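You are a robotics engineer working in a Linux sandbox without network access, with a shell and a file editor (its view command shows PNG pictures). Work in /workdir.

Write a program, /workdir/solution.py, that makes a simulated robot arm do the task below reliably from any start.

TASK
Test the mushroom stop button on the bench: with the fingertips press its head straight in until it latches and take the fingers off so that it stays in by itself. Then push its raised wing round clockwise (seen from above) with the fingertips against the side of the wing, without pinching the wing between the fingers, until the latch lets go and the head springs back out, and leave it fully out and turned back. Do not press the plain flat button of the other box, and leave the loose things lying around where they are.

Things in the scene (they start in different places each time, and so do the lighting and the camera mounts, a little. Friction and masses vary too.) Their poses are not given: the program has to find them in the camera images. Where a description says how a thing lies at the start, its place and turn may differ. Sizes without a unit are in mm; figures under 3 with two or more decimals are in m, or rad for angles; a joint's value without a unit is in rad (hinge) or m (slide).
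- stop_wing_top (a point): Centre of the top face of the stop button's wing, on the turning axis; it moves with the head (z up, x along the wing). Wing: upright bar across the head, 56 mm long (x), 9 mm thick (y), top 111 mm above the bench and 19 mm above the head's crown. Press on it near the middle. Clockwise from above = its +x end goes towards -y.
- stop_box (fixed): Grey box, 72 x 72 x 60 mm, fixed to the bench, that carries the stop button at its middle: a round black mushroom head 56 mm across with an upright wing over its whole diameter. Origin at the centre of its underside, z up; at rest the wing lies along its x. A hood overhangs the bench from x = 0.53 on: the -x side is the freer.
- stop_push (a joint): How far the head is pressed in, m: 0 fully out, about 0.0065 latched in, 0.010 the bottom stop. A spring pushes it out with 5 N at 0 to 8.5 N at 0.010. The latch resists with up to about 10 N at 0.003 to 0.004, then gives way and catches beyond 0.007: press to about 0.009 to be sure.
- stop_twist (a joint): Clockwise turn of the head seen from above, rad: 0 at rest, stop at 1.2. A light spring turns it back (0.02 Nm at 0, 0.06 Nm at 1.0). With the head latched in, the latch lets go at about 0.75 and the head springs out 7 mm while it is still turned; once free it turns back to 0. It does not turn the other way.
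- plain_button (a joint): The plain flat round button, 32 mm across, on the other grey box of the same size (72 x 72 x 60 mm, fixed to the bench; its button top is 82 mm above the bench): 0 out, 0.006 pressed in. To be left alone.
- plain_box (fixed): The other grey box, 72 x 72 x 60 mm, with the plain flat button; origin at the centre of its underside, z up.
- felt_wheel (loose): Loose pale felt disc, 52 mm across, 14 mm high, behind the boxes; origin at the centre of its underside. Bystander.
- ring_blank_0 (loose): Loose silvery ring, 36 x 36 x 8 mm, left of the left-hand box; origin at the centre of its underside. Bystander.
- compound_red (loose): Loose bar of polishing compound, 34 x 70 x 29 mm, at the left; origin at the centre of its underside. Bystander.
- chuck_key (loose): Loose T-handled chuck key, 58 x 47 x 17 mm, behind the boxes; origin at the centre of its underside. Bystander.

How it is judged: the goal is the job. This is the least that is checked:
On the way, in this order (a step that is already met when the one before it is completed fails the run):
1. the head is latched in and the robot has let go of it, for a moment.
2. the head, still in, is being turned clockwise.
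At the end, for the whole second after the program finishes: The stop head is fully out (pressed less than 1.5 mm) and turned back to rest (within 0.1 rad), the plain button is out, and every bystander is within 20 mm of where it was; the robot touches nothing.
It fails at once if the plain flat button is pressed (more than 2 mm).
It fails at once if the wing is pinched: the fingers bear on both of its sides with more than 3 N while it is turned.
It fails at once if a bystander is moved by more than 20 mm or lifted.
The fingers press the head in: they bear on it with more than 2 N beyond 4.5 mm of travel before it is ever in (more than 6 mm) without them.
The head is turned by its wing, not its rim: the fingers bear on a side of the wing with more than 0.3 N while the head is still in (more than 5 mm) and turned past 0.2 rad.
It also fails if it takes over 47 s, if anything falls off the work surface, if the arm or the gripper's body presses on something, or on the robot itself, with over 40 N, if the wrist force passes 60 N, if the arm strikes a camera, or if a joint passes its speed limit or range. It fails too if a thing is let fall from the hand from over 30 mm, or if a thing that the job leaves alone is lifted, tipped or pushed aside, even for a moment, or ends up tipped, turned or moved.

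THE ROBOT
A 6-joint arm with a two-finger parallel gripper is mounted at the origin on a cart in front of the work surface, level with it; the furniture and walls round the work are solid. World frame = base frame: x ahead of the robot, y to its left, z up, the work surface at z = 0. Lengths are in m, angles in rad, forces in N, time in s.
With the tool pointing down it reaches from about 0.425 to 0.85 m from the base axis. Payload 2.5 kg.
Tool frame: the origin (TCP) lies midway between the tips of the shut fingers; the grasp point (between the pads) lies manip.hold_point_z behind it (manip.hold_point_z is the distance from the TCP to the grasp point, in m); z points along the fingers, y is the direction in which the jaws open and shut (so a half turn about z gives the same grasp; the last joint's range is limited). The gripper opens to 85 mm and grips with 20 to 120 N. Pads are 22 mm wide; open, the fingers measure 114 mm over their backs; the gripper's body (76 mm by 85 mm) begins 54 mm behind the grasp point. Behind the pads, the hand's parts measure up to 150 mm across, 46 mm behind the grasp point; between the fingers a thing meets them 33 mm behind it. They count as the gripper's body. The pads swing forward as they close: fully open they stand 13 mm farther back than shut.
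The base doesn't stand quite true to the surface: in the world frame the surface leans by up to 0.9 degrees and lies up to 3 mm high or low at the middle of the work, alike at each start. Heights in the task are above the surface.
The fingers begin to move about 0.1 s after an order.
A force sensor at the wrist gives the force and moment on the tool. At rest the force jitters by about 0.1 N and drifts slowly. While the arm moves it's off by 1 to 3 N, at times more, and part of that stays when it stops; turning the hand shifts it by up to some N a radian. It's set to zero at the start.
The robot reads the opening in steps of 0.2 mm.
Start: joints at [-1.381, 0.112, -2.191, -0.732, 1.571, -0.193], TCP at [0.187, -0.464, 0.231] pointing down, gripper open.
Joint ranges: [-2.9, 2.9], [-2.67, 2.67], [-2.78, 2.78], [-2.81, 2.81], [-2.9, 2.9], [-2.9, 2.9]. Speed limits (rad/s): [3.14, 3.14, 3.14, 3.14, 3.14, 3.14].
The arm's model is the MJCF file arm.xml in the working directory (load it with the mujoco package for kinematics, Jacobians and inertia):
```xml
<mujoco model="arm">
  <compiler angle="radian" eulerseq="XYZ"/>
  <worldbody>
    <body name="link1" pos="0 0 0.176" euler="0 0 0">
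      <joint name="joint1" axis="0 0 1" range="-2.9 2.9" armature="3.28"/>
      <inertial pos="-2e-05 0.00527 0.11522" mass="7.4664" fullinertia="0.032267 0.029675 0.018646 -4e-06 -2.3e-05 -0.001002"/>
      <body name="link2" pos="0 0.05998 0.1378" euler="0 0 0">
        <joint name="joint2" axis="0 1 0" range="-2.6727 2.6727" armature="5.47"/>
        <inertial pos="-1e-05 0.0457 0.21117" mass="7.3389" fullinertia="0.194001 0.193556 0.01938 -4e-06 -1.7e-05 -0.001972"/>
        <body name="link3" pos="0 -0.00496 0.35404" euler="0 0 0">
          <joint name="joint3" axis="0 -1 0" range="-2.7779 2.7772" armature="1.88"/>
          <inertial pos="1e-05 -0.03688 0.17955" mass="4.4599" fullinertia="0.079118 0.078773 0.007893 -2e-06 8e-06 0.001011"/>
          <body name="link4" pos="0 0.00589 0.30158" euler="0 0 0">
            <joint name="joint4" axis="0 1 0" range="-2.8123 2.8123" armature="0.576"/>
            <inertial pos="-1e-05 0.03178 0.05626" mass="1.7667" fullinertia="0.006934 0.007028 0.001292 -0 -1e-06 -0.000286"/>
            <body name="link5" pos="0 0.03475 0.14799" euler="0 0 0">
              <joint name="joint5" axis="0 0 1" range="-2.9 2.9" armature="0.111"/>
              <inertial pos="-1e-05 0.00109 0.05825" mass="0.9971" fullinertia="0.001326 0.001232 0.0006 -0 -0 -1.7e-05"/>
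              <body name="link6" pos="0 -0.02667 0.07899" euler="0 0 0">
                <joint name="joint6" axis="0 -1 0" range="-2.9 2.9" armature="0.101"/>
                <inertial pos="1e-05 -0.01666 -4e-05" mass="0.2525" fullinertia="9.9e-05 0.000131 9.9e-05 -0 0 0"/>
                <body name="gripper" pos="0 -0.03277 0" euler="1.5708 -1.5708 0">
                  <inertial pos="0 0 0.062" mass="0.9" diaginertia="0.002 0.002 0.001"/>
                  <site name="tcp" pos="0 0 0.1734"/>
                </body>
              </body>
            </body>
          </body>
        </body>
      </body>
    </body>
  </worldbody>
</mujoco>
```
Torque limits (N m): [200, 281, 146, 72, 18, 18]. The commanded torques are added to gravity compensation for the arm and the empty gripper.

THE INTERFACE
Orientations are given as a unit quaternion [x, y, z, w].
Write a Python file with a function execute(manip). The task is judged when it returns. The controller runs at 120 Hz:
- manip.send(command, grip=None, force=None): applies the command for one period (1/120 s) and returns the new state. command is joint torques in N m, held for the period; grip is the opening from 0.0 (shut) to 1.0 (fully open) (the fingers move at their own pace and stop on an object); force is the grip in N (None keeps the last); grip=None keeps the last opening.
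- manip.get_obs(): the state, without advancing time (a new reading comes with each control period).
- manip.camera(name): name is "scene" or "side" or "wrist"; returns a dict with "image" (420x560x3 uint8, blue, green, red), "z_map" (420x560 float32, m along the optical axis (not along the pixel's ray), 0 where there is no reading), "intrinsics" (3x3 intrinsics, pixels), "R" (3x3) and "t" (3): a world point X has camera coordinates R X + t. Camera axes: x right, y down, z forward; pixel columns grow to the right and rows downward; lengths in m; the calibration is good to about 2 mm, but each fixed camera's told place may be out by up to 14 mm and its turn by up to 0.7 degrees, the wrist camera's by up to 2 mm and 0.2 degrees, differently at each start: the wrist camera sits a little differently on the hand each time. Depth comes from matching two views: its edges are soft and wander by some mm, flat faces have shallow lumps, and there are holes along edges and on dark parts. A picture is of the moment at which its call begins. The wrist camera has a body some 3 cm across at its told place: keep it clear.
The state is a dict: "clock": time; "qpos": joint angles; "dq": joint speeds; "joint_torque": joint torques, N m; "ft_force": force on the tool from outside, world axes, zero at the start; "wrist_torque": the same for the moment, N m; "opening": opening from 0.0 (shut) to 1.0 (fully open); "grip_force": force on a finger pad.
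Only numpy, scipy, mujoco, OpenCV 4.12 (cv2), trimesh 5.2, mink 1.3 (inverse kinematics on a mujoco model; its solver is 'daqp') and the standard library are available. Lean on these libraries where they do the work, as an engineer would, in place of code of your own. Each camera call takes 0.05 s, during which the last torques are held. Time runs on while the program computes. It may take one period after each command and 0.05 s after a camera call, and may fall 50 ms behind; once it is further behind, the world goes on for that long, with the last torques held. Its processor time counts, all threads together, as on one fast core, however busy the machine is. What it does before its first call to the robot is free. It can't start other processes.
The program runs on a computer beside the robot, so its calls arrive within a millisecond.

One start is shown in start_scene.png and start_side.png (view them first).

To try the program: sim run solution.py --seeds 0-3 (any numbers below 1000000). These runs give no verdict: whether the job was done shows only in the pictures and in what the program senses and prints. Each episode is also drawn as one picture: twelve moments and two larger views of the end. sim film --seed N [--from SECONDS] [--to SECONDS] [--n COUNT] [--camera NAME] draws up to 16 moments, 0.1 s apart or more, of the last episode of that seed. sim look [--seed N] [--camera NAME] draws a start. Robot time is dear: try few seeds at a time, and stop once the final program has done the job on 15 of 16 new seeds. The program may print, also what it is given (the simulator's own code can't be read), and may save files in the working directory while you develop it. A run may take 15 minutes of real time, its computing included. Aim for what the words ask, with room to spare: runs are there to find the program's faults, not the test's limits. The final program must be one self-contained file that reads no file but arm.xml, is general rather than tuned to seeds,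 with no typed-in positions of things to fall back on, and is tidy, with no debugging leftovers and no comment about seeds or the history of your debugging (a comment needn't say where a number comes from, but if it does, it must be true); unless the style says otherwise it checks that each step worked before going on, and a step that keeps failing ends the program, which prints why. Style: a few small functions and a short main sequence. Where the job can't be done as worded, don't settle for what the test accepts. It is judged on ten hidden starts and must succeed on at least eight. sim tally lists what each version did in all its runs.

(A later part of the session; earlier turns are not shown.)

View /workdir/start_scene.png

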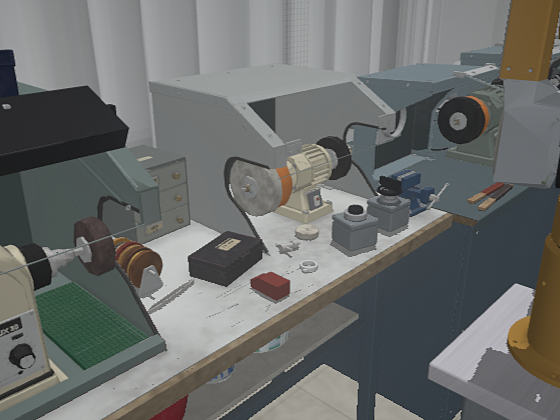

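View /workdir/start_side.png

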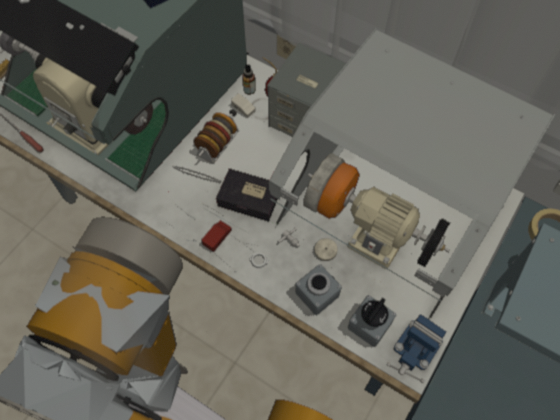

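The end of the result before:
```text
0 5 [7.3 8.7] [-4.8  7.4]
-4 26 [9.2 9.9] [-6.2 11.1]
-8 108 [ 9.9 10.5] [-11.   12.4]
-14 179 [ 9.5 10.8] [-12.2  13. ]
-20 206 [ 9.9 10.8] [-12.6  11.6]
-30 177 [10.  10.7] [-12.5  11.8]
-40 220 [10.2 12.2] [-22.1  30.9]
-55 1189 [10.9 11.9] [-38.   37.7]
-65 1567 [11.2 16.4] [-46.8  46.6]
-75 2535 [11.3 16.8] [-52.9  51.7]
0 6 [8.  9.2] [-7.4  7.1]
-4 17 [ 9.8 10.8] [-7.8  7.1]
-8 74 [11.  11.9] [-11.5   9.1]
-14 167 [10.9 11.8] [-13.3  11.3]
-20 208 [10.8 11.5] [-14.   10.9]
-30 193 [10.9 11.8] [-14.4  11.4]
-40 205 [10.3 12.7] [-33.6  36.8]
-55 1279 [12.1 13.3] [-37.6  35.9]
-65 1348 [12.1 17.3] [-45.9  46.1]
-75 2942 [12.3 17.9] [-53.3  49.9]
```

```bash
cd /workdir; cat > solution.py <<'E'
"""Test a mushroom stop button: press it in until it latches, then turn it free by its wing.

The shut fingertips do both jobs. The wrist camera finds the wing and checks each result.
"""
from collections import namedtuple

import cv2
import mink
import mujoco
import numpy as np
from scipy import ndimage
from scipy.spatial.transform import Rotation

DT = 1 / 120
UP = np.array([0.0, 0.0, 1.0])

# Joint servo
BANDWIDTH = np.array([22.0, 22.0, 25.0, 30.0, 35.0, 35.0])  # rad/s
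DAMPING = 0.8
INTEGRAL_RATE = 5.0  # 1/s
JOINT_SPEED = 1.2  # mean speed of a joint move, rad/s
BUMP_FORCE = 12.0  # ends a move that should touch nothing

# Button
BOX_HEIGHT = 0.060
WING_HEIGHT = 0.111
WING_RISE = 0.019  # wing top above the head's crown
WING_LENGTH, WING_THICKNESS = 0.056, 0.009
LATCHED_DEPTH = 0.0065

# Hand
TIP_HALF_SIZE = np.array([0.011, 0.010])  # shut fingertips along tool x and y, where they meet the wing
SURVEY_POSES = [(0.45, -0.05, 0.30), (0.45, -0.17, 0.30), (0.45, 0.07, 0.30)]  # over the open strip of bench
VIEW_HEIGHT = 0.14  # fingertips above the wing: higher than the hood's front edge
VIEW_SETBACK = 0.012  # keeps the fingers from hiding the head

# Job
TOUCH_FORCE = 3.0
PRESS_DEPTHS = (0.009, 0.0098)  # one per attempt
PRESS_FORCE_LIMIT = 28.0
PRESS_SETBACK = 0.005  # away from the hood; the fingertips still cover the wing's middle
TURN_ANGLES = (0.97, 1.15)  # one per attempt
TURN_FORCE_LIMIT = 10.0
PUSH_RADIUS = 0.020
PUSH_LEAD = 0.30  # the fingertips come down this angle short of the wing
CROWN_CLEARANCE = 0.004  # under the fingertips once the head has sprung out

Wing = namedtuple("Wing", "top angle")  # centre of the top face; heading of the end nearer the robot


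class StepFailed(Exception):
    """A step did not work; the message says why."""


def heading(angle):
    return np.array([np.cos(angle), np.sin(angle), 0.0])


def wrap_half_turn(angle):
    return (angle + np.pi / 2) % np.pi - np.pi / 2


def ease(seconds):
    """Minimum-jerk progress up to 1, one value per control period."""
    s = np.linspace(0, 1, int(seconds / DT) + 2)[1:]
    return s**3 * (10 - 15 * s + 6 * s**2)


class Arm:
    """Computed-torque servo that keeps the fingers shut and pointing down."""

    def __init__(self, manip):
        self.manip = manip
        self.model = mujoco.MjModel.from_xml_path("arm.xml")
        self.model.opt.gravity[:] = 0  # the robot compensates gravity itself
        self.data = mujoco.MjData(self.model)
        self.config = mink.Configuration(self.model)
        self.task = mink.FrameTask("tcp", "site", position_cost=1.0, orientation_cost=0.3)
        self.limits = [mink.ConfigurationLimit(self.model)]
        self.obs = manip.get_obs()
        self.q, self.dq = self.obs["qpos"].copy(), np.zeros(6)
        self.integral = np.zeros(6)
        self.force, self.force_zero = np.zeros(3), np.zeros(3)
        self.yaw = 0.0  # heading of tool x, the side that carries the camera

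    def tcp(self, q):
        self.data.qpos[:] = q
        mujoco.mj_kinematics(self.model, self.data)
        return self.data.site("tcp").xpos.copy()

    def position(self):
        return self.tcp(self.obs["qpos"])

    def load(self):
        return np.linalg.norm(self.force - self.force_zero)

    def solve(self, position, q, iterations=2):
        rotation = Rotation.from_euler("xz", [np.pi, self.yaw])
        self.task.set_target(mink.SE3(np.r_[rotation.as_quat(scalar_first=True), position]))
        self.config.update(q)
        for _ in range(iterations):
            step = mink.solve_ik(self.config, [self.task], 1.0, "daqp", 1e-6, limits=self.limits)
            self.config.integrate_inplace(step, 1.0)
        return self.config.q

    def servo(self, q):
        """Run one control period towards the joint angles q."""
        dq = (q - self.q) / DT
        error = self.q - self.obs["qpos"]
        self.integral += error * DT
        self.data.qpos[:], self.data.qvel[:] = self.obs["qpos"], self.obs["dq"]
        self.data.qacc[:] = (np.clip((dq - self.dq) / DT, -10, 10)
                             + BANDWIDTH**2 * (error + INTEGRAL_RATE * self.integral)
                             + 2 * DAMPING * BANDWIDTH * (self.dq - self.obs["dq"]))
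        mujoco.mj_inverse(self.model, self.data)
        self.obs = self.manip.send(self.data.qfrc_inverse.copy(), grip=0.0, force=60.0)
        self.q, self.dq = q, dq
        self.force += 0.3 * (self.obs["ft_force"] - self.force)

    def hold(self, seconds):
        for _ in range(round(seconds / DT)):
            self.servo(self.q)

    def settle(self):
        """Come to rest in free air and zero the force reading."""
        self.hold(0.3)
        self.force_zero = self.force.copy()

    def swing(self, position, yaw):
        """Joint-space move, for use above the height of the hood's front edge."""
        self.yaw = yaw
        bearing = np.arctan2(position[1], position[0])
        start = self.q
        goal = self.solve(position, np.r_[bearing, start[1:5], np.clip(bearing - yaw, -2.8, 2.8)], 20)
        if np.linalg.norm(self.tcp(goal) - position) > 0.001:
            raise StepFailed(f"{np.round(position, 3)} is out of reach")
        for s in ease(0.7 + np.abs(goal - start).max() / JOINT_SPEED):
            self.servo(start + s * (goal - start))
            if self.load() > BUMP_FORCE:
                raise StepFailed("the hand bumped into something")

    def follow(self, points, force_limit=np.inf):
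        """Track one point per period, stopping at the force limit; returns how many were passed."""
        for count, point in enumerate(points):
            if self.load() > force_limit:
                return count
            self.servo(self.solve(point, self.q))
        return len(points)

    def slide(self, goal, seconds, force_limit=np.inf):
        """Straight move; returns whether it got there below the force limit."""
        start = self.tcp(self.q)
        points = start + np.outer(ease(seconds), goal - start)
        return self.follow(points, force_limit) == len(points)

    def move(self, goal, seconds):
        """Straight move that should touch nothing."""
        if not self.slide(goal, seconds, BUMP_FORCE):
            raise StepFailed("the hand bumped into something")

    def picture(self):
        self.settle()
        view = self.manip.camera("wrist")
        self.obs = self.manip.get_obs()
        return view


def point_cloud(view):
    """World point of each pixel, NaN where there is no depth."""
    depth = np.where(view["z_map"] > 0, view["z_map"], np.nan)
    rows, cols = np.indices(depth.shape)
    rays = np.dstack([cols, rows, np.ones_like(rows)]) @ np.linalg.inv(view["intrinsics"]).T
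    return (rays * depth[..., None] - view["t"]) @ view["R"]


def height_above_bench(cloud):
    points = cloud[::4, ::4].reshape(-1, 3)
    points = points[(np.abs(points[:, 2]) < 0.012) & (points[:, 0] > 0.35)]
    if len(points) < 100:
        raise StepFailed("the bench is not in view")
    for tolerance in (0.008, 0.004, 0.002):
        design = np.c_[points[:, :2], np.ones(len(points))]
        plane = np.linalg.lstsq(design, points[:, 2], rcond=None)[0]
        points = points[np.abs(design @ plane - points[:, 2]) < tolerance]
    return cloud[..., 2] - cloud[..., :2] @ plane[:2] - plane[2]


def fit_wing(points):
    """Fit the wing's top face to a blob of points; None if the blob has another shape."""
    level = np.percentile(points[:, 2], 75)
    face = points[points[:, 2] > level - 0.004]
    mean = face[:, :2].mean(axis=0)
    axes = np.linalg.svd(face[:, :2] - mean, full_matrices=False)[2]
    low, high = np.percentile((face[:, :2] - mean) @ axes.T, [2, 98], axis=0)
    length, thickness = high - low
    if abs(length - WING_LENGTH) > 0.012 or thickness > 2 * WING_THICKNESS:
        return None
    angle = np.pi + wrap_half_turn(np.arctan2(axes[0, 1], axes[0, 0]))
    return Wing(np.r_[mean + (low + high) / 2 @ axes, level], angle)


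def stands_on_box(wing, points, heights):
    """Whether the round head lies under this wing, and a box's lid round the head."""
    radius = np.linalg.norm(points[:, :2] - wing.top[:2], axis=1)
    head = np.abs(wing.top[2] - WING_RISE - points[(radius > 0.012) & (radius < 0.022), 2]) < 0.006
    lid = np.abs(heights[(radius > 0.030) & (radius < 0.036)] - BOX_HEIGHT) < 0.005
    return head.sum() > 0.35 * head.size and lid.sum() > 0.35 * lid.size


def find_wing(view):
    """The stop button's wing, with the head in or out; None if it is not in the picture."""
    cloud = point_cloud(view)
    heights = height_above_bench(cloud)
    raised = (heights > BOX_HEIGHT / 2) & (heights < WING_HEIGHT + 0.010)
    above_crown = raised & (heights > WING_HEIGHT - WING_RISE + 0.005)
    blobs, _ = ndimage.label(cv2.dilate(above_crown.astype(np.uint8), np.ones((5, 5), np.uint8)))
    points, labels = cloud[above_crown], blobs[above_crown]
    for label in np.flatnonzero(np.bincount(labels) > 80):
        wing = fit_wing(points[labels == label])
        if wing and stands_on_box(wing, cloud[raised], heights[raised]):
            return wing
    return None


def survey(arm):
    for position in SURVEY_POSES:
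        arm.swing(np.array(position), 0.0)
        wing = find_wing(arm.picture())
        if wing:
            return wing
    raise StepFailed("no stop button found on the bench")


def view_point(wing, yaw):
    return wing.top + VIEW_HEIGHT * UP - VIEW_SETBACK * heading(yaw)


def look(arm):
    for _ in range(3):
        wing = find_wing(arm.picture())
        if wing:
            return wing
    raise StepFailed("the wing cannot be made out from above it")


def locate(arm):
    """Measure the wing from two opposite hand headings, so that the camera's mounting error cancels.

    Ends with the camera on the robot's side of the hand, away from the hood, as far round as the last joint allows.
    """
    rough = survey(arm)
    work_yaw = max(np.radians(-160), np.arctan2(rough.top[1], rough.top[0]) - np.radians(168))
    seen = []
    for yaw in (work_yaw + np.pi, work_yaw):
        arm.swing(view_point(rough, yaw), yaw)
        seen.append(look(arm))
    first, second = seen
    if np.linalg.norm(first.top - second.top) > 0.012:
        raise StepFailed("the two views of the wing disagree")
    return Wing((first.top + second.top) / 2, second.angle + wrap_half_turn(first.angle - second.angle) / 2)


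def inspect(arm, wing):
    """Lift clear and look: how far the head is pressed in, and how far it is turned."""
    arm.slide(arm.tcp(arm.q) + 0.025 * UP, 0.6)
    arm.move(view_point(wing, arm.yaw), 1.1)
    now = look(arm)
    return wing.top[2] - now.top[2], wrap_half_turn(wing.angle - now.angle)


def press(arm, wing, depth):
    """Feel for the wing's top and press it down by depth; returns the TCP height of the first touch."""
    spot = wing.top + PRESS_SETBACK * heading(wing.angle)
    arm.move(spot + 0.007 * UP, 1.3)
    arm.settle()
    descent = arm.tcp(arm.q) - np.outer(np.linspace(0, 0.016, round(2.0 / DT)), UP)
    if arm.follow(descent, TOUCH_FORCE) == len(descent):
        raise StepFailed("the fingertips did not meet the wing")
    touch = arm.position()[2]
    arm.slide(np.r_[spot[:2], touch - depth], 1.3, PRESS_FORCE_LIMIT)
    arm.hold(0.3)
    arm.slide(np.r_[spot[:2], touch], 0.7)
    return touch


def push_point(wing, yaw, turn, height):
    """TCP position at which the fingertips' leading edge meets the side of the wing turned clockwise by turn."""
    along = heading(wing.angle - turn)
    forward = np.cross(along, UP)
    tool_axes = np.array([heading(yaw), heading(yaw + np.pi / 2)])
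    facing = tool_axes @ forward
    edge = (TIP_HALF_SIZE * np.tanh(facing / 0.2)) @ tool_axes  # passes smoothly from corner to corner
    reach = TIP_HALF_SIZE @ np.abs(facing)
    return (np.r_[wing.top[:2], height] + (PUSH_RADIUS - edge @ along) * along
            - (WING_THICKNESS / 2 + reach) * forward)


def twist(arm, wing, touch, angle):
    """Push the wing's near end clockwise by angle, then back off along the same arc so that it returns gently."""
    height = touch - WING_RISE + CROWN_CLEARANCE
    arc = np.array([push_point(wing, arm.yaw, turn, height) for turn in ease(3.0) * (angle + PUSH_LEAD) - PUSH_LEAD])
    arm.move(arc[0] + 0.020 * UP, 1.2)
    arm.settle()
    if not arm.slide(arc[0], 1.0, 2 * TOUCH_FORCE):
        raise StepFailed("the fingertips could not get down beside the wing")
    reached = arm.follow(arc, TURN_FORCE_LIMIT)
    arm.hold(0.4)
    arm.follow(arc[:reached][::-2])


def latch(arm, wing):
    for depth in PRESS_DEPTHS:
        touch = press(arm, wing, depth)
        pressed, _ = inspect(arm, wing)
        print(f"after pressing: head {pressed * 1000:.1f} mm in")
        if pressed > LATCHED_DEPTH / 2:
            return touch
    raise StepFailed("the head does not stay in")


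def release(arm, wing, touch):
    for angle in TURN_ANGLES:
        twist(arm, wing, touch, angle)
        pressed, turned = inspect(arm, wing)
        print(f"after turning: head {pressed * 1000:.1f} mm in, turned {turned:.2f} rad")
        if pressed < 0.002 and abs(turned) < 0.1:
            return
    raise StepFailed("the head does not come back out to rest")


def execute(manip):
    arm = Arm(manip)
    try:
        wing = locate(arm)
        touch = latch(arm, wing)
        release(arm, wing, touch)
        print("done: the stop button latched and released")
    except StepFailed as failure:
        print(f"stopped: {failure}")
        arm.slide(arm.tcp(arm.q) + 0.05 * UP, 1.0)
    arm.hold(0.3)
E
cat > mk.sh <<'E'
cat solution.py > dev.py; cat >> dev.py <<'F'

import pickle
LOG=[];V=[];EV=[]
_servo=Arm.servo
def servo(self,q):
    _servo(self,q);o=self.obs
    LOG.append(np.r_[o['clock'],self.tcp(q),self.position(),self.force-self.force_zero,o['wrist_torque'],o['qpos'],o['opening']])
Arm.servo=servo
_fw=find_wing
def find_wing(v):
    w=_fw(v);V.append(v);print('  see',round(LOG[-1][0],2),w and (np.round(w.top*1e3,1),round(np.degrees(w.angle)-180,1)));return w
def wrapf(n):
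    f=globals()[n]
    def g(*a):
        t=LOG[-1][0] if LOG else 0;r=f(*a);EV.append((n,t,LOG[-1][0],tuple(r) if n=='locate' else r));return r
    globals()[n]=g
for n in('locate','press','twist'):wrapf(n)
_ex=execute
def execute(m):
    _ex(m)
    w=EV[0][3];name='r_%d_%d.pkl'%(w[0][0]*1e3,w[0][1]*1e3);print(name,EV)
    pickle.dump((np.array(LOG),V,EV),open(name,'wb'))
F
E
sh mk.sh
python - <<'E'
import pickle,glob,time,solution as s
for f in sorted(glob.glob('d1_*')):
    for c in pickle.load(open(f,'rb'))[0]:
        t=time.process_time();print(s.find_wing(c),time.process_time()-t)
E
sim run dev.py --seeds 1-2
```

```text
Wing(top=array([0.47590261, 0.04375767, 0.10875547]), angle=np.float64(2.9815976179155346)) 0.02960124300000011
Wing(top=array([0.47609006, 0.04606117, 0.10870079]), angle=np.float64(2.9775091292794307)) 0.019666562000000054
None 0.01554203799999998
Wing(top=array([ 0.45814901, -0.12970394,  0.1120598 ]), angle=np.float64(3.293967188794201)) 0.023046255000000127
Wing(top=array([ 0.45635547, -0.13356261,  0.11231218]), angle=np.float64(3.2941206155452267)) 0.01641099700000015
Wing(top=array([ 0.45700702, -0.13349963,  0.11177121]), angle=np.float64(3.2953179167133277)) 0.016458646999999882
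seed 1: ran (25.28 s)
  peaks (forces smoothed over 0.04 s; joint_speed as a share of its limit): {'wrist_N': 9.73, 'joint_speed': 0.56}
  printed:
      see 1.88 (array([ 458.8, -129.9,  112. ]), np.float64(9.0))
      see 3.38 (array([ 457.5, -131. ,  112.1]), np.float64(8.0))
      see 7.08 (array([ 456.9, -134.6,  112. ]), np.float64(8.8))
      see 14.13 (array([ 457.2, -134.4,  105.6]), np.float64(9.1))
    after pressing: head 6.5 mm in
      see 23.63 (array([ 457.3, -134.4,  112.2]), np.float64(9.2))
    after turning: head -0.2 mm in, turned -0.01 rad
    done: the stop button latched and released
    r_457_-132.pkl [('locate', 0, np.float64(7.075), (array([ 0.45720316, -0.13277738,  0.11203651]), np.float64(3.288362868924513))), ('press', np.float64(7.075), np.float64(12.1167), np.float64(0.11080033490531296)), ('twist', np.float64(14.1333), np.float64(21.6167), None)]
seed 2: ran (24.73 s)
  peaks (forces smoothed over 0.04 s; joint_speed as a share of its limit): {'wrist_N': 9.65, 'joint_speed': 0.56}
  printed:
      see 1.88 (array([475.6,  44.3, 108.9]), np.float64(-9.7))
      see 3.12 (array([478.9,  44.6, 109. ]), np.float64(-11.0))
      see 6.81 (array([475.6,  46.3, 108.9]), np.float64(-8.3))
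      see 13.58 (array([476.1,  45.9, 102.5]), np.float64(-9.6))
    after pressing: head 6.5 mm in
      see 23.08 (array([475.5,  46.2, 109. ]), np.float64(-8.1))
    after turning: head -0.1 mm in, turned -0.03 rad
    done: the stop button latched and released
    r_477_45.pkl [('locate', 0, np.float64(6.8083), (array([0.4772446 , 0.04545308, 0.10893271]), np.float64(2.973640578591519))), ('press', np.float64(6.8083), np.float64(11.5667), np.float64(0.11007620616152256)), ('twist', np.float64(13.5833), np.float64(21.0667), None)]
seed 1 drawn, picture: /workdir/pics/film_8_1.png
seed 2 drawn, picture: /workdir/pics/film_8_2.png
2 run
```

```bash
cd /workdir; cat > pl.py <<'E'
import pickle,glob,sys,numpy as np,cv2
rows=[]
for f in sys.argv[1:]:
    L,V,EV=pickle.load(open(f,'rb'));w=EV[0][3];row=[]
    for n,t0,t1,r in EV[1:3]:
        S=L[(L[:,0]>t0+1.2)&(L[:,0]<t1+.7)];I=np.full((330,900,3),255,np.uint8)
        X=((S[:,0]-S[0,0])*125).astype(int)
        for k in range(-4,13,2):cv2.line(I,(0,250-k*20),(900,250-k*20),(220,)*3 if k else (0,0,0));cv2.putText(I,str(k),(0,250-k*20),0,.4,(0,0,0))
        if n=='press': touch=r;e=(touch-S[:,6])*1e3
        else:
            d=S[:,4:6]-w[0][:2];e=-np.unwrap(np.arctan2(d[:,1],d[:,0]));e=(e-e[0])*5
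        for y,c in((S[:,7],(0,0,255)),(S[:,8],(0,160,0)),(S[:,9],(255,0,0)),(e,(0,0,0))):
            cv2.polylines(I,[np.c_[X,250-y*20].astype(np.int32)],False,c)
        cv2.putText(I,'%s %s t0=%.1f'%(f,n,S[0,0]),(30,15),0,.5,(0,0,0));row.append(I)
    rows.append(np.hstack(row))
cv2.imwrite('o.png',np.vstack(rows))
E
python pl.py r_*.pkl; sim film --seed 2 --from 15.5 --to 21.5 --n 12 --camera wrist
```

View /workdir/o.png

View /workdir/pics/film_8_2.png

```text
picture: /workdir/pics/part_0_2.png
```

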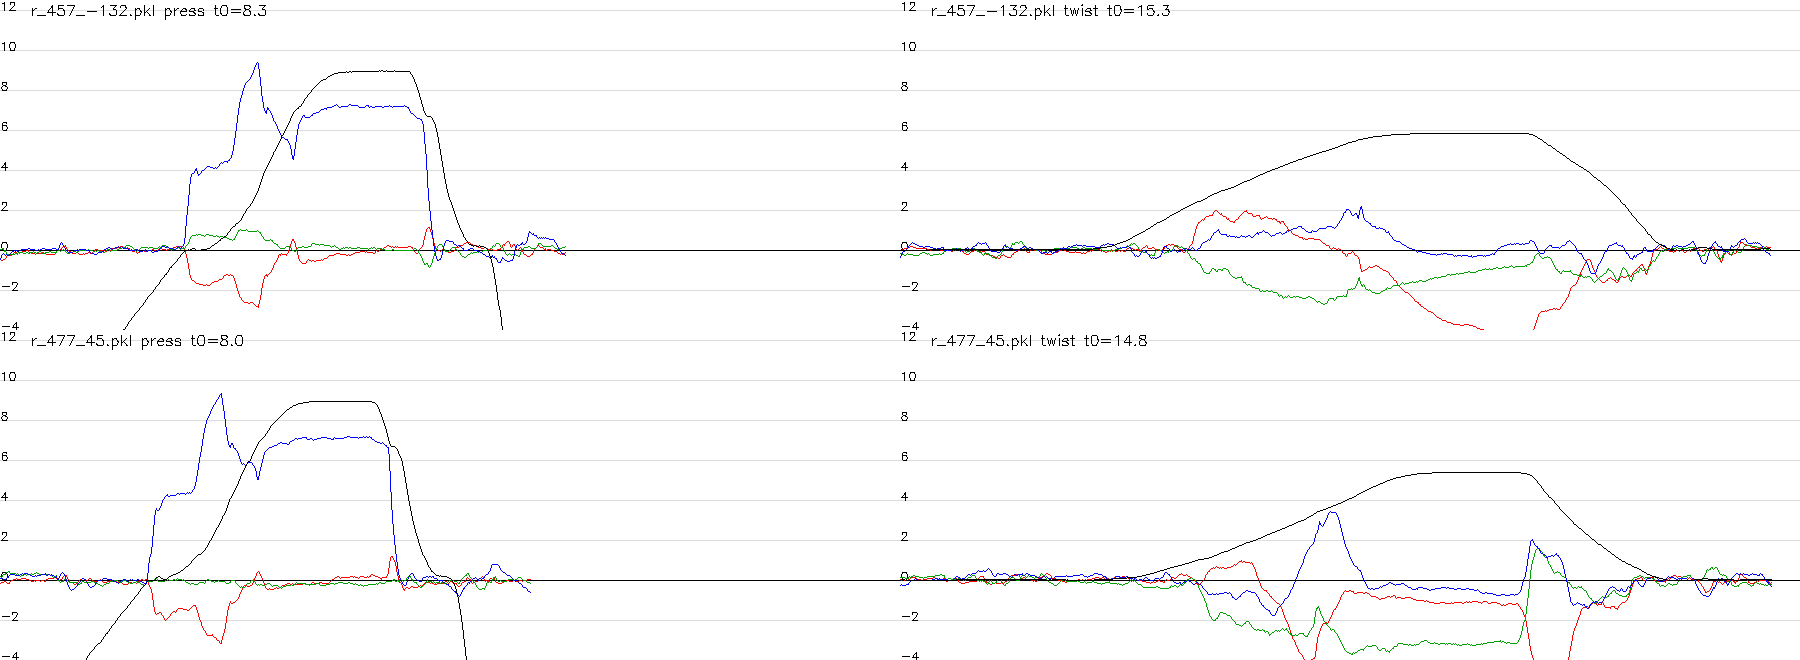

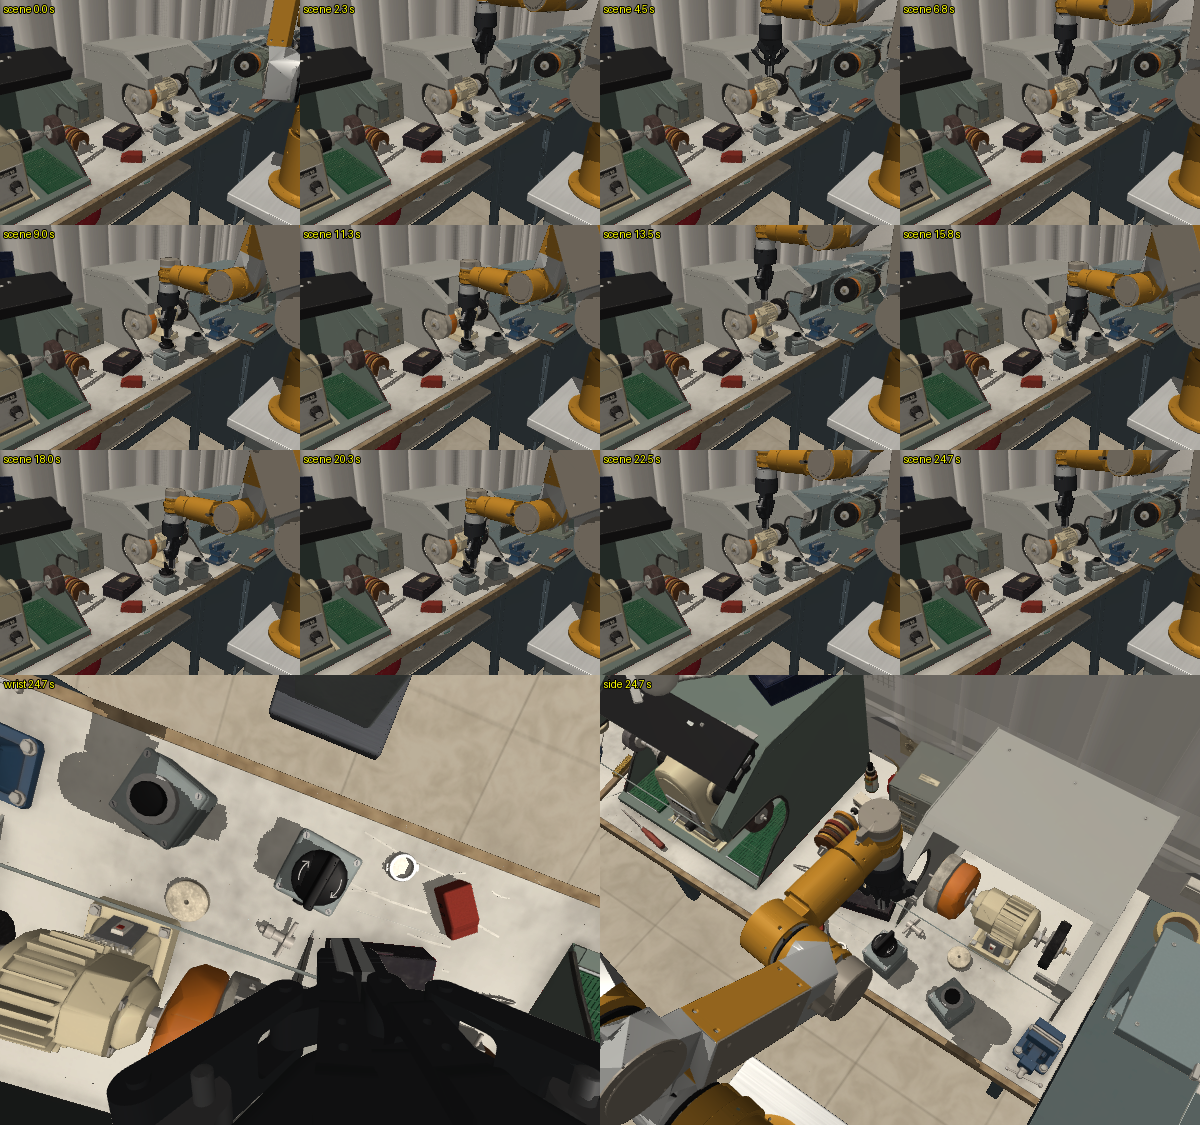

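View /workdir/pics/part_0_2.png

```bash
cd /workdir; python - <<'E'
import pickle,glob,numpy as np,solution as s
np.set_printoptions(precision=1,suppress=True,linewidth=200)
for f in sorted(glob.glob('r_*')):
    L,V,EV=pickle.load(open(f,'rb'));w=s.Wing(*EV[0][3]);t1=EV[2][2]
    arc=s.ease(3.0)*(1.27)-.3;t0=t1-3-.4-1.5
    S=L[(L[:,0]>t0)][:len(arc)]
    print(f)
    for k in range(60,len(arc),12):
        a=s.heading(w.angle-arc[k]);fw=np.cross(a,s.UP);F=S[k,7:10]
        print('%.2f turn %.2f'%(S[k,0],arc[k]),np.array([F@a,-F@fw,F[2]]),(S[k,4:7]-S[k,1:4])*1e3,S[k,-1])
E
```

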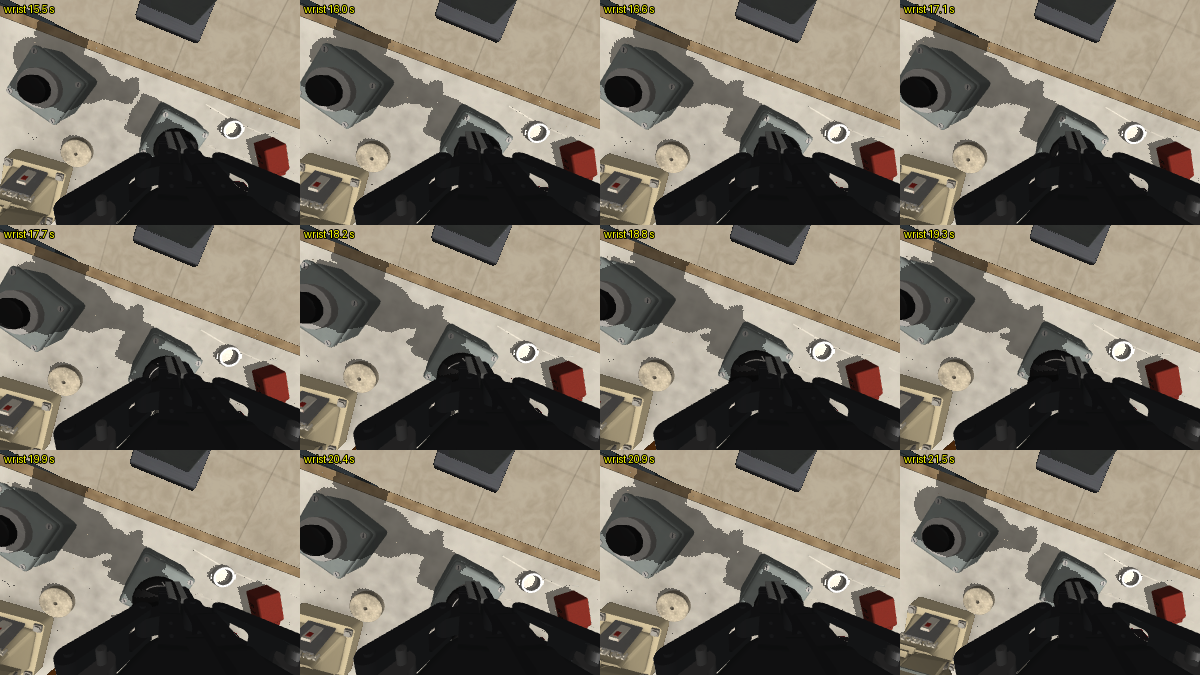

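```text
r_457_-132.pkl
17.23 turn -0.25 [-0.1 -0.3 -0.3] [-0.2  0.3 -0.9] 0.0
17.32 turn -0.22 [-0.1  0.2 -0.2] [-0.1  0.1 -0.5] 0.0
17.43 turn -0.19 [ 0.   0.  -0.3] [-0.   0.1 -0.3] 0.0
17.52 turn -0.14 [-0.3  0.1 -0. ] [-0.   0.  -0.1] 0.0
17.62 turn -0.09 [ 0.1 -0.1  0.1] [ 0. -0.  0.] -0.0
17.73 turn -0.03 [-1.1  0.8  0. ] [ 0.2 -0.2  0.2] -0.0
17.82 turn 0.04 [-1.6  1.3  0.5] [ 0.3 -0.2  0.3] -0.0
17.93 turn 0.11 [-1.7  1.1  0.8] [-0.1 -0.6  0.1] -0.0
18.02 turn 0.18 [-1.5  1.4  0.6] [-0.3 -1.   0. ] -0.0
18.12 turn 0.26 [-2.1  1.6  0.7] [-0.2 -0.7  0. ] -0.0
18.23 turn 0.34 [-2.   1.7  0.9] [-0.1 -0.4  0. ] -0.0
18.32 turn 0.42 [-2.   1.6  0.7] [-0.1 -0.3  0. ] -0.0
18.43 turn 0.49 [-1.9  1.8  0.9] [-0.1 -0.2  0. ] -0.0
18.52 turn 0.57 [-1.6  1.8  1.1] [-0.2 -0.2 -0. ] -0.0
18.62 turn 0.64 [-1.6  1.8  0.9] [-0.2 -0.2 -0. ] -0.0
18.73 turn 0.71 [-1.7  2.1  1.1] [-0.2 -0.2 -0. ] -0.0
18.82 turn 0.76 [-1.5  2.   1.1] [-0.3 -0.2 -0.1] -0.0
18.93 turn 0.82 [-1.1  1.8  2. ] [-0.2  0.1 -0. ] -0.0
19.02 turn 0.86 [-0.5  1.8  2.1] [-0.4  0.3 -0.1] -0.0
19.12 turn 0.90 [-0.8  2.2  1.2] [-0.5  0.3 -0.1] -0.0
19.23 turn 0.93 [-0.7  2.2  1. ] [-0.4  0.2 -0.1] -0.0
19.32 turn 0.95 [-0.1  2.4  0.4] [-0.3  0.1 -0. ] -0.0
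19.43 turn 0.96 [0.4 2.8 0.1] [-0.2  0.   0. ] -0.0
19.52 turn 0.97 [ 0.8  3.1 -0.1] [-0.2 -0.   0.1] -0.0
19.62 turn 0.97 [ 1.2  3.3 -0.2] [-0.1 -0.   0.1] 0.0
19.73 turn 0.97 [ 1.6  3.5 -0.2] [-0.1 -0.1  0.1] 0.0
r_477_45.pkl
16.68 turn -0.25 [0.  0.1 0. ] [-0.1 -0.7 -0.3] 0.0
16.77 turn -0.22 [0.2 0.4 0. ] [-0.1 -0.5 -0.4] 0.0
16.88 turn -0.19 [0.1 0.4 0.1] [-0.2 -0.2 -0.6] 0.0
16.98 turn -0.14 [-0.1  0.3 -0. ] [-0.2 -0.1 -0.6] 0.0
17.07 turn -0.09 [-0.3  0.1 -0.1] [-0.1 -0.  -0.3] 0.0
17.18 turn -0.03 [ 0.2  0.4 -0.2] [-0.  -0.1 -0.1] -0.0
17.27 turn 0.04 [-0.9  1.7 -0.7] [ 0.  -0.5 -0. ] -0.0
17.38 turn 0.11 [-1.1  1.5 -0.7] [-0.1 -0.4 -0. ] -0.0
17.48 turn 0.18 [-1.5  1.9 -1. ] [-0.3 -0.3  0. ] -0.0
17.57 turn 0.26 [-1.7  1.6 -0.6] [-0.4 -0.3  0.1] -0.0
17.68 turn 0.34 [-0.9  2.4 -1.2] [-0.1 -0.4  0.5] -0.0
17.77 turn 0.42 [-0.7  2.7 -1.8] [-0.1 -0.2  0.5] -0.0
17.88 turn 0.49 [ 0.1  3.2 -0.9] [-0.1 -0.2  0.5] -0.0
17.98 turn 0.57 [0.8 4.4 0.4] [-0.1 -0.2  0.5] -0.0
18.07 turn 0.64 [1.  4.6 1.7] [0.  0.1 0.3] -0.0
18.18 turn 0.71 [-0.1  3.   2.7] [0.6 0.2 0.6] -0.0
18.27 turn 0.76 [-1.3  2.7  3.3] [ 0.6 -0.   0.5] -0.0
18.38 turn 0.82 [-2.7  2.5  1.4] [ 0.2 -0.1  0. ] -0.0
18.48 turn 0.86 [-2.7  2.3  0.3] [-0.1 -0.1 -0.1] -0.0
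18.57 turn 0.90 [-2.5  2.3 -0.5] [-0.1  0.  -0.1] -0.0
18.68 turn 0.93 [-2.7  2.4 -0.2] [-0.1  0.1 -0.1] -0.0
18.77 turn 0.95 [-2.5  2.2 -0.2] [-0.1  0.1 -0.1] -0.0
18.88 turn 0.96 [-2.5  2.2 -0.4] [-0.   0.1 -0.1] -0.0
18.98 turn 0.97 [-2.3  2.2 -0.4] [-0.   0.1 -0. ] -0.0
19.07 turn 0.97 [-2.4  2.4 -0.4] [-0.   0.1 -0. ] -0.0
19.18 turn 0.97 [-2.4  2.4 -0.4] [-0.1  0.1 -0. ] -0.0
```

```bash
cd /workdir; python - <<'E'
s=open('solution.py').read()
s=s.replace("if pressed < 0.002 and abs(turned) < 0.1:","if pressed < REST_DEPTH and abs(turned) < REST_ANGLE:")
s=s.replace("LATCHED_DEPTH = 0.0065\n","LATCHED_DEPTH = 0.0065\nREST_DEPTH, REST_ANGLE = 0.0015, 0.1  # within these the head counts as out and turned back\n")
s=s.replace("""        wing = locate(arm)
""","""        wing = locate(arm)
        print(f"wing at {np.round(wing.top, 3)}, {wing.angle - np.pi:.2f} rad from x")
""")
s=s.replace("""        pressed, _ = inspect(arm, wing)
        print(f"after pressing: head {pressed * 1000:.1f} mm in")""","""        pressed, turned = inspect(arm, wing)
        print(f"after pressing: head {pressed * 1000:.1f} mm in, turned {turned:.2f} rad")""")
open('solution.py','w').write(s)
E
sim run solution.py --seeds 100-105
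```

```text
seed 100: ran (24.84 s)
  peaks (forces smoothed over 0.04 s; joint_speed as a share of its limit): {'wrist_N': 9.58, 'joint_speed': 0.56}
  printed:
    wing at [ 0.472 -0.018  0.11 ], -0.24 rad from x
    after pressing: head 6.5 mm in, turned 0.01 rad
    after turning: head -0.1 mm in, turned 0.00 rad
    done: the stop button latched and released
seed 101: ran (25.18 s)
  peaks (forces smoothed over 0.04 s; joint_speed as a share of its limit): {'wrist_N': 9.74, 'joint_speed': 0.56}
  printed:
    wing at [ 0.449 -0.166  0.111], 0.10 rad from x
    after pressing: head 6.6 mm in, turned -0.00 rad
    after turning: head 0.0 mm in, turned -0.01 rad
    done: the stop button latched and released
seed 102: ran (24.71 s)
  peaks (forces smoothed over 0.04 s; joint_speed as a share of its limit): {'wrist_N': 9.52, 'joint_speed': 0.56}
  printed:
    wing at [ 0.458 -0.026  0.108], -0.09 rad from x
    after pressing: head 6.5 mm in, turned -0.01 rad
    after turning: head 0.1 mm in, turned 0.01 rad
    done: the stop button latched and released
seed 103: ran (25.0 s)
  peaks (forces smoothed over 0.04 s; joint_speed as a share of its limit): {'wrist_N': 9.33, 'joint_speed': 0.56}
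  printed:
    wing at [ 0.444 -0.118  0.11 ], 0.27 rad from x
    after pressing: head 6.5 mm in, turned -0.00 rad
    after turning: head -0.0 mm in, turned -0.01 rad
    done: the stop button latched and released
seed 104: ran (24.88 s)
  peaks (forces smoothed over 0.04 s; joint_speed as a share of its limit): {'wrist_N': 9.33, 'joint_speed': 0.56}
  printed:
    wing at [0.467 0.041 0.11 ], 0.08 rad from x
    after pressing: head 6.5 mm in, turned -0.00 rad
    after turning: head -0.0 mm in, turned -0.01 rad
    done: the stop button latched and released
seed 105: ran (24.94 s)
  peaks (forces smoothed over 0.04 s; joint_speed as a share of its limit): {'wrist_N': 9.09, 'joint_speed': 0.56}
  printed:
    wing at [ 0.46  -0.018  0.11 ], 0.16 rad from x
    after pressing: head 6.5 mm in, turned -0.01 rad
    after turning: head 0.0 mm in, turned -0.00 rad
    done: the stop button latched and released
seed 100 drawn, picture: /workdir/pics/film_14_100.png
seed 101 drawn, picture: /workdir/pics/film_14_101.png
seed 102 drawn, picture: /workdir/pics/film_14_102.png
seed 103 drawn, picture: /workdir/pics/film_14_103.png
seed 104 drawn, picture: /workdir/pics/film_14_104.png
seed 105 drawn, picture: /workdir/pics/film_14_105.png
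6 run
```

```bash
cd /workdir; sim run solution.py --seeds 106-115 | grep -v drawn; sim tally; sim film --seed 103 --from 9 --to 22 --n 12 --camera side
```

View /workdir/pics/film_14_103.png

```text
seed 106: ran (25.22 s)
  peaks (forces smoothed over 0.04 s; joint_speed as a share of its limit): {'wrist_N': 9.05, 'joint_speed': 0.56}
  printed:
    wing at [ 0.447 -0.167  0.111], -0.19 rad from x
    after pressing: head 6.4 mm in, turned -0.02 rad
    after turning: head 0.1 mm in, turned -0.01 rad
    done: the stop button latched and released
seed 107: ran (24.87 s)
  peaks (forces smoothed over 0.04 s; joint_speed as a share of its limit): {'wrist_N': 9.61, 'joint_speed': 0.56}
  printed:
    wing at [ 0.44  -0.048  0.109], -0.16 rad from x
    after pressing: head 6.4 mm in, turned -0.02 rad
    after turning: head -0.1 mm in, turned 0.00 rad
    done: the stop button latched and released
seed 108: ran (24.79 s)
  peaks (forces smoothed over 0.04 s; joint_speed as a share of its limit): {'wrist_N': 9.57, 'joint_speed': 0.56}
  printed:
    wing at [ 0.475 -0.07   0.109], 0.04 rad from x
    after pressing: head 6.6 mm in, turned 0.01 rad
    after turning: head -0.1 mm in, turned -0.00 rad
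    done: the stop button latched and released
seed 109: ran (25.07 s)
  peaks (forces smoothed over 0.04 s; joint_speed as a share of its limit): {'wrist_N': 9.02, 'joint_speed': 0.56}
  printed:
    wing at [ 0.45  -0.09   0.111], -0.29 rad from x
    after pressing: head 6.6 mm in, turned 0.00 rad
    after turning: head 0.0 mm in, turned 0.00 rad
    done: the stop button latched and released
seed 110: ran (25.41 s)
  peaks (forces smoothed over 0.04 s; joint_speed as a share of its limit): {'wrist_N': 9.54, 'joint_speed': 0.56}
  printed:
    wing at [ 0.469 -0.2    0.113], 0.11 rad from x
    after pressing: head 6.5 mm in, turned -0.00 rad
    after turning: head -0.0 mm in, turned 0.03 rad
    done: the stop button latched and released
seed 111: ran (24.97 s)
  peaks (forces smoothed over 0.04 s; joint_speed as a share of its limit): {'wrist_N': 9.65, 'joint_speed': 0.56}
  printed:
    wing at [ 0.469 -0.008  0.111], -0.12 rad from x
    after pressing: head 6.6 mm in, turned 0.00 rad
    after turning: head -0.0 mm in, turned -0.00 rad
    done: the stop button latched and released
seed 112: ran (24.82 s)
  peaks (forces smoothed over 0.04 s; joint_speed as a share of its limit): {'wrist_N': 8.99, 'joint_speed': 0.56}
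  printed:
    wing at [0.463 0.033 0.11 ], -0.17 rad from x
    after pressing: head 6.5 mm in, turned 0.01 rad
    after turning: head 0.1 mm in, turned 0.03 rad
    done: the stop button latched and released
seed 113: ran (24.97 s, 0.07 s of it while the program computed)
  peaks (forces smoothed over 0.04 s; joint_speed as a share of its limit): {'wrist_N': 9.06, 'joint_speed': 0.56}
  printed:
    wing at [ 0.464 -0.013  0.11 ], -0.09 rad from x
    after pressing: head 6.5 mm in, turned 0.00 rad
    after turning: head -0.0 mm in, turned 0.02 rad
    done: the stop button latched and released
seed 114: ran (25.01 s)
  peaks (forces smoothed over 0.04 s; joint_speed as a share of its limit): {'wrist_N': 9.23, 'joint_speed': 0.56}
  printed:
    wing at [ 0.485 -0.183  0.11 ], -0.04 rad from x
    after pressing: head 6.4 mm in, turned -0.00 rad
    after turning: head -0.0 mm in, turned -0.01 rad
    done: the stop button latched and released
seed 115: ran (24.94 s)
  peaks (forces smoothed over 0.04 s; joint_speed as a share of its limit): {'wrist_N': 9.0, 'joint_speed': 0.56}
  printed:
    wing at [ 0.451 -0.157  0.109], 0.15 rad from x
    after pressing: head 6.5 mm in, turned 0.01 rad
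    after turning: head 0.0 mm in, turned 0.01 rad
    done: the stop button latched and released
10 run
version 1, probe0.py: 4 runs, on seeds 0-3; peak wrist force 1 N, highest fall 0 mm, largest shift of a thing to be left alone 0 mm
version 2, probe1.py: 2 runs, on seeds 1-2; peak wrist force 1 N, highest fall 0 mm, largest shift of a thing to be left alone 0 mm
version 3, dev.py: 2 runs, on seeds 1-2; peak wrist force 10 N, highest fall 0 mm, largest shift of a thing to be left alone 0 mm
version 4, solution.py as it stands: 16 runs, on seeds 100-115; peak wrist force 10 N, highest fall 0 mm, largest shift of a thing to be left alone 0 mm
picture: /workdir/pics/part_1_103.png
```

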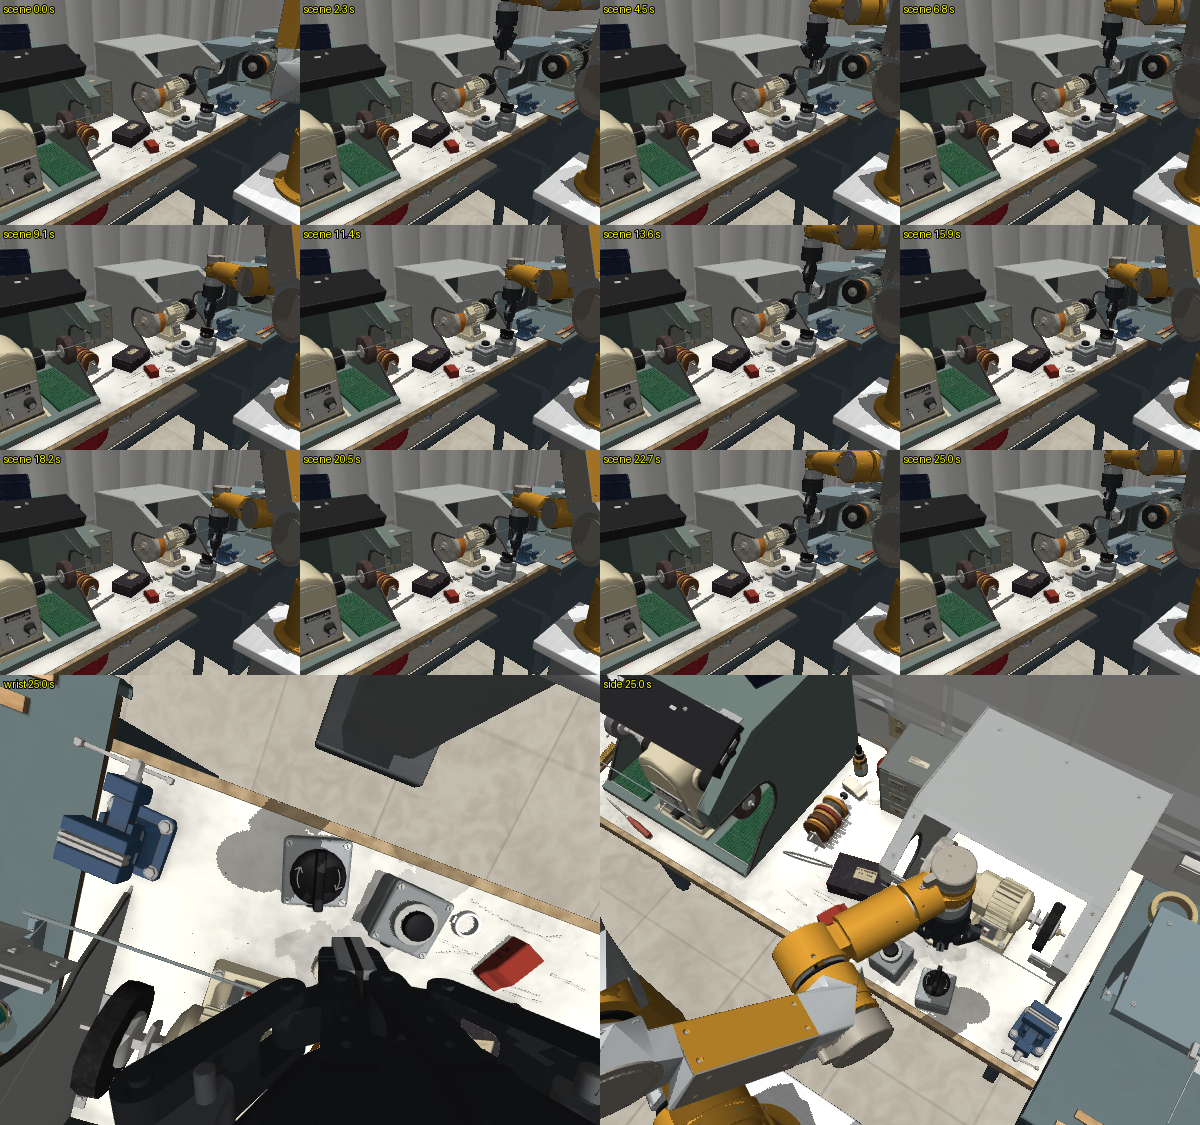

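```bash
cd /workdir; rm -rf d0_*.pkl d1_*.pkl r_*.pkl v[0-4].py pl.py mk.sh dev.py probe?.py motion.py o*.png __pycache__; ls; sim tally solution.py
```

```text
arm.xml
pics
solution.py
start_scene.png
start_side.png
version 1, probe0.py: 4 runs, on seeds 0-3; peak wrist force 1 N, highest fall 0 mm, largest shift of a thing to be left alone 0 mm
version 2, probe1.py: 2 runs, on seeds 1-2; peak wrist force 1 N, highest fall 0 mm, largest shift of a thing to be left alone 0 mm
version 3, dev.py: 2 runs, on seeds 1-2; peak wrist force 10 N, highest fall 0 mm, largest shift of a thing to be left alone 0 mm
version 4, solution.py as it stands: 16 runs, on seeds 100-115; peak wrist force 10 N, highest fall 0 mm, largest shift of a thing to be left alone 0 mm
```

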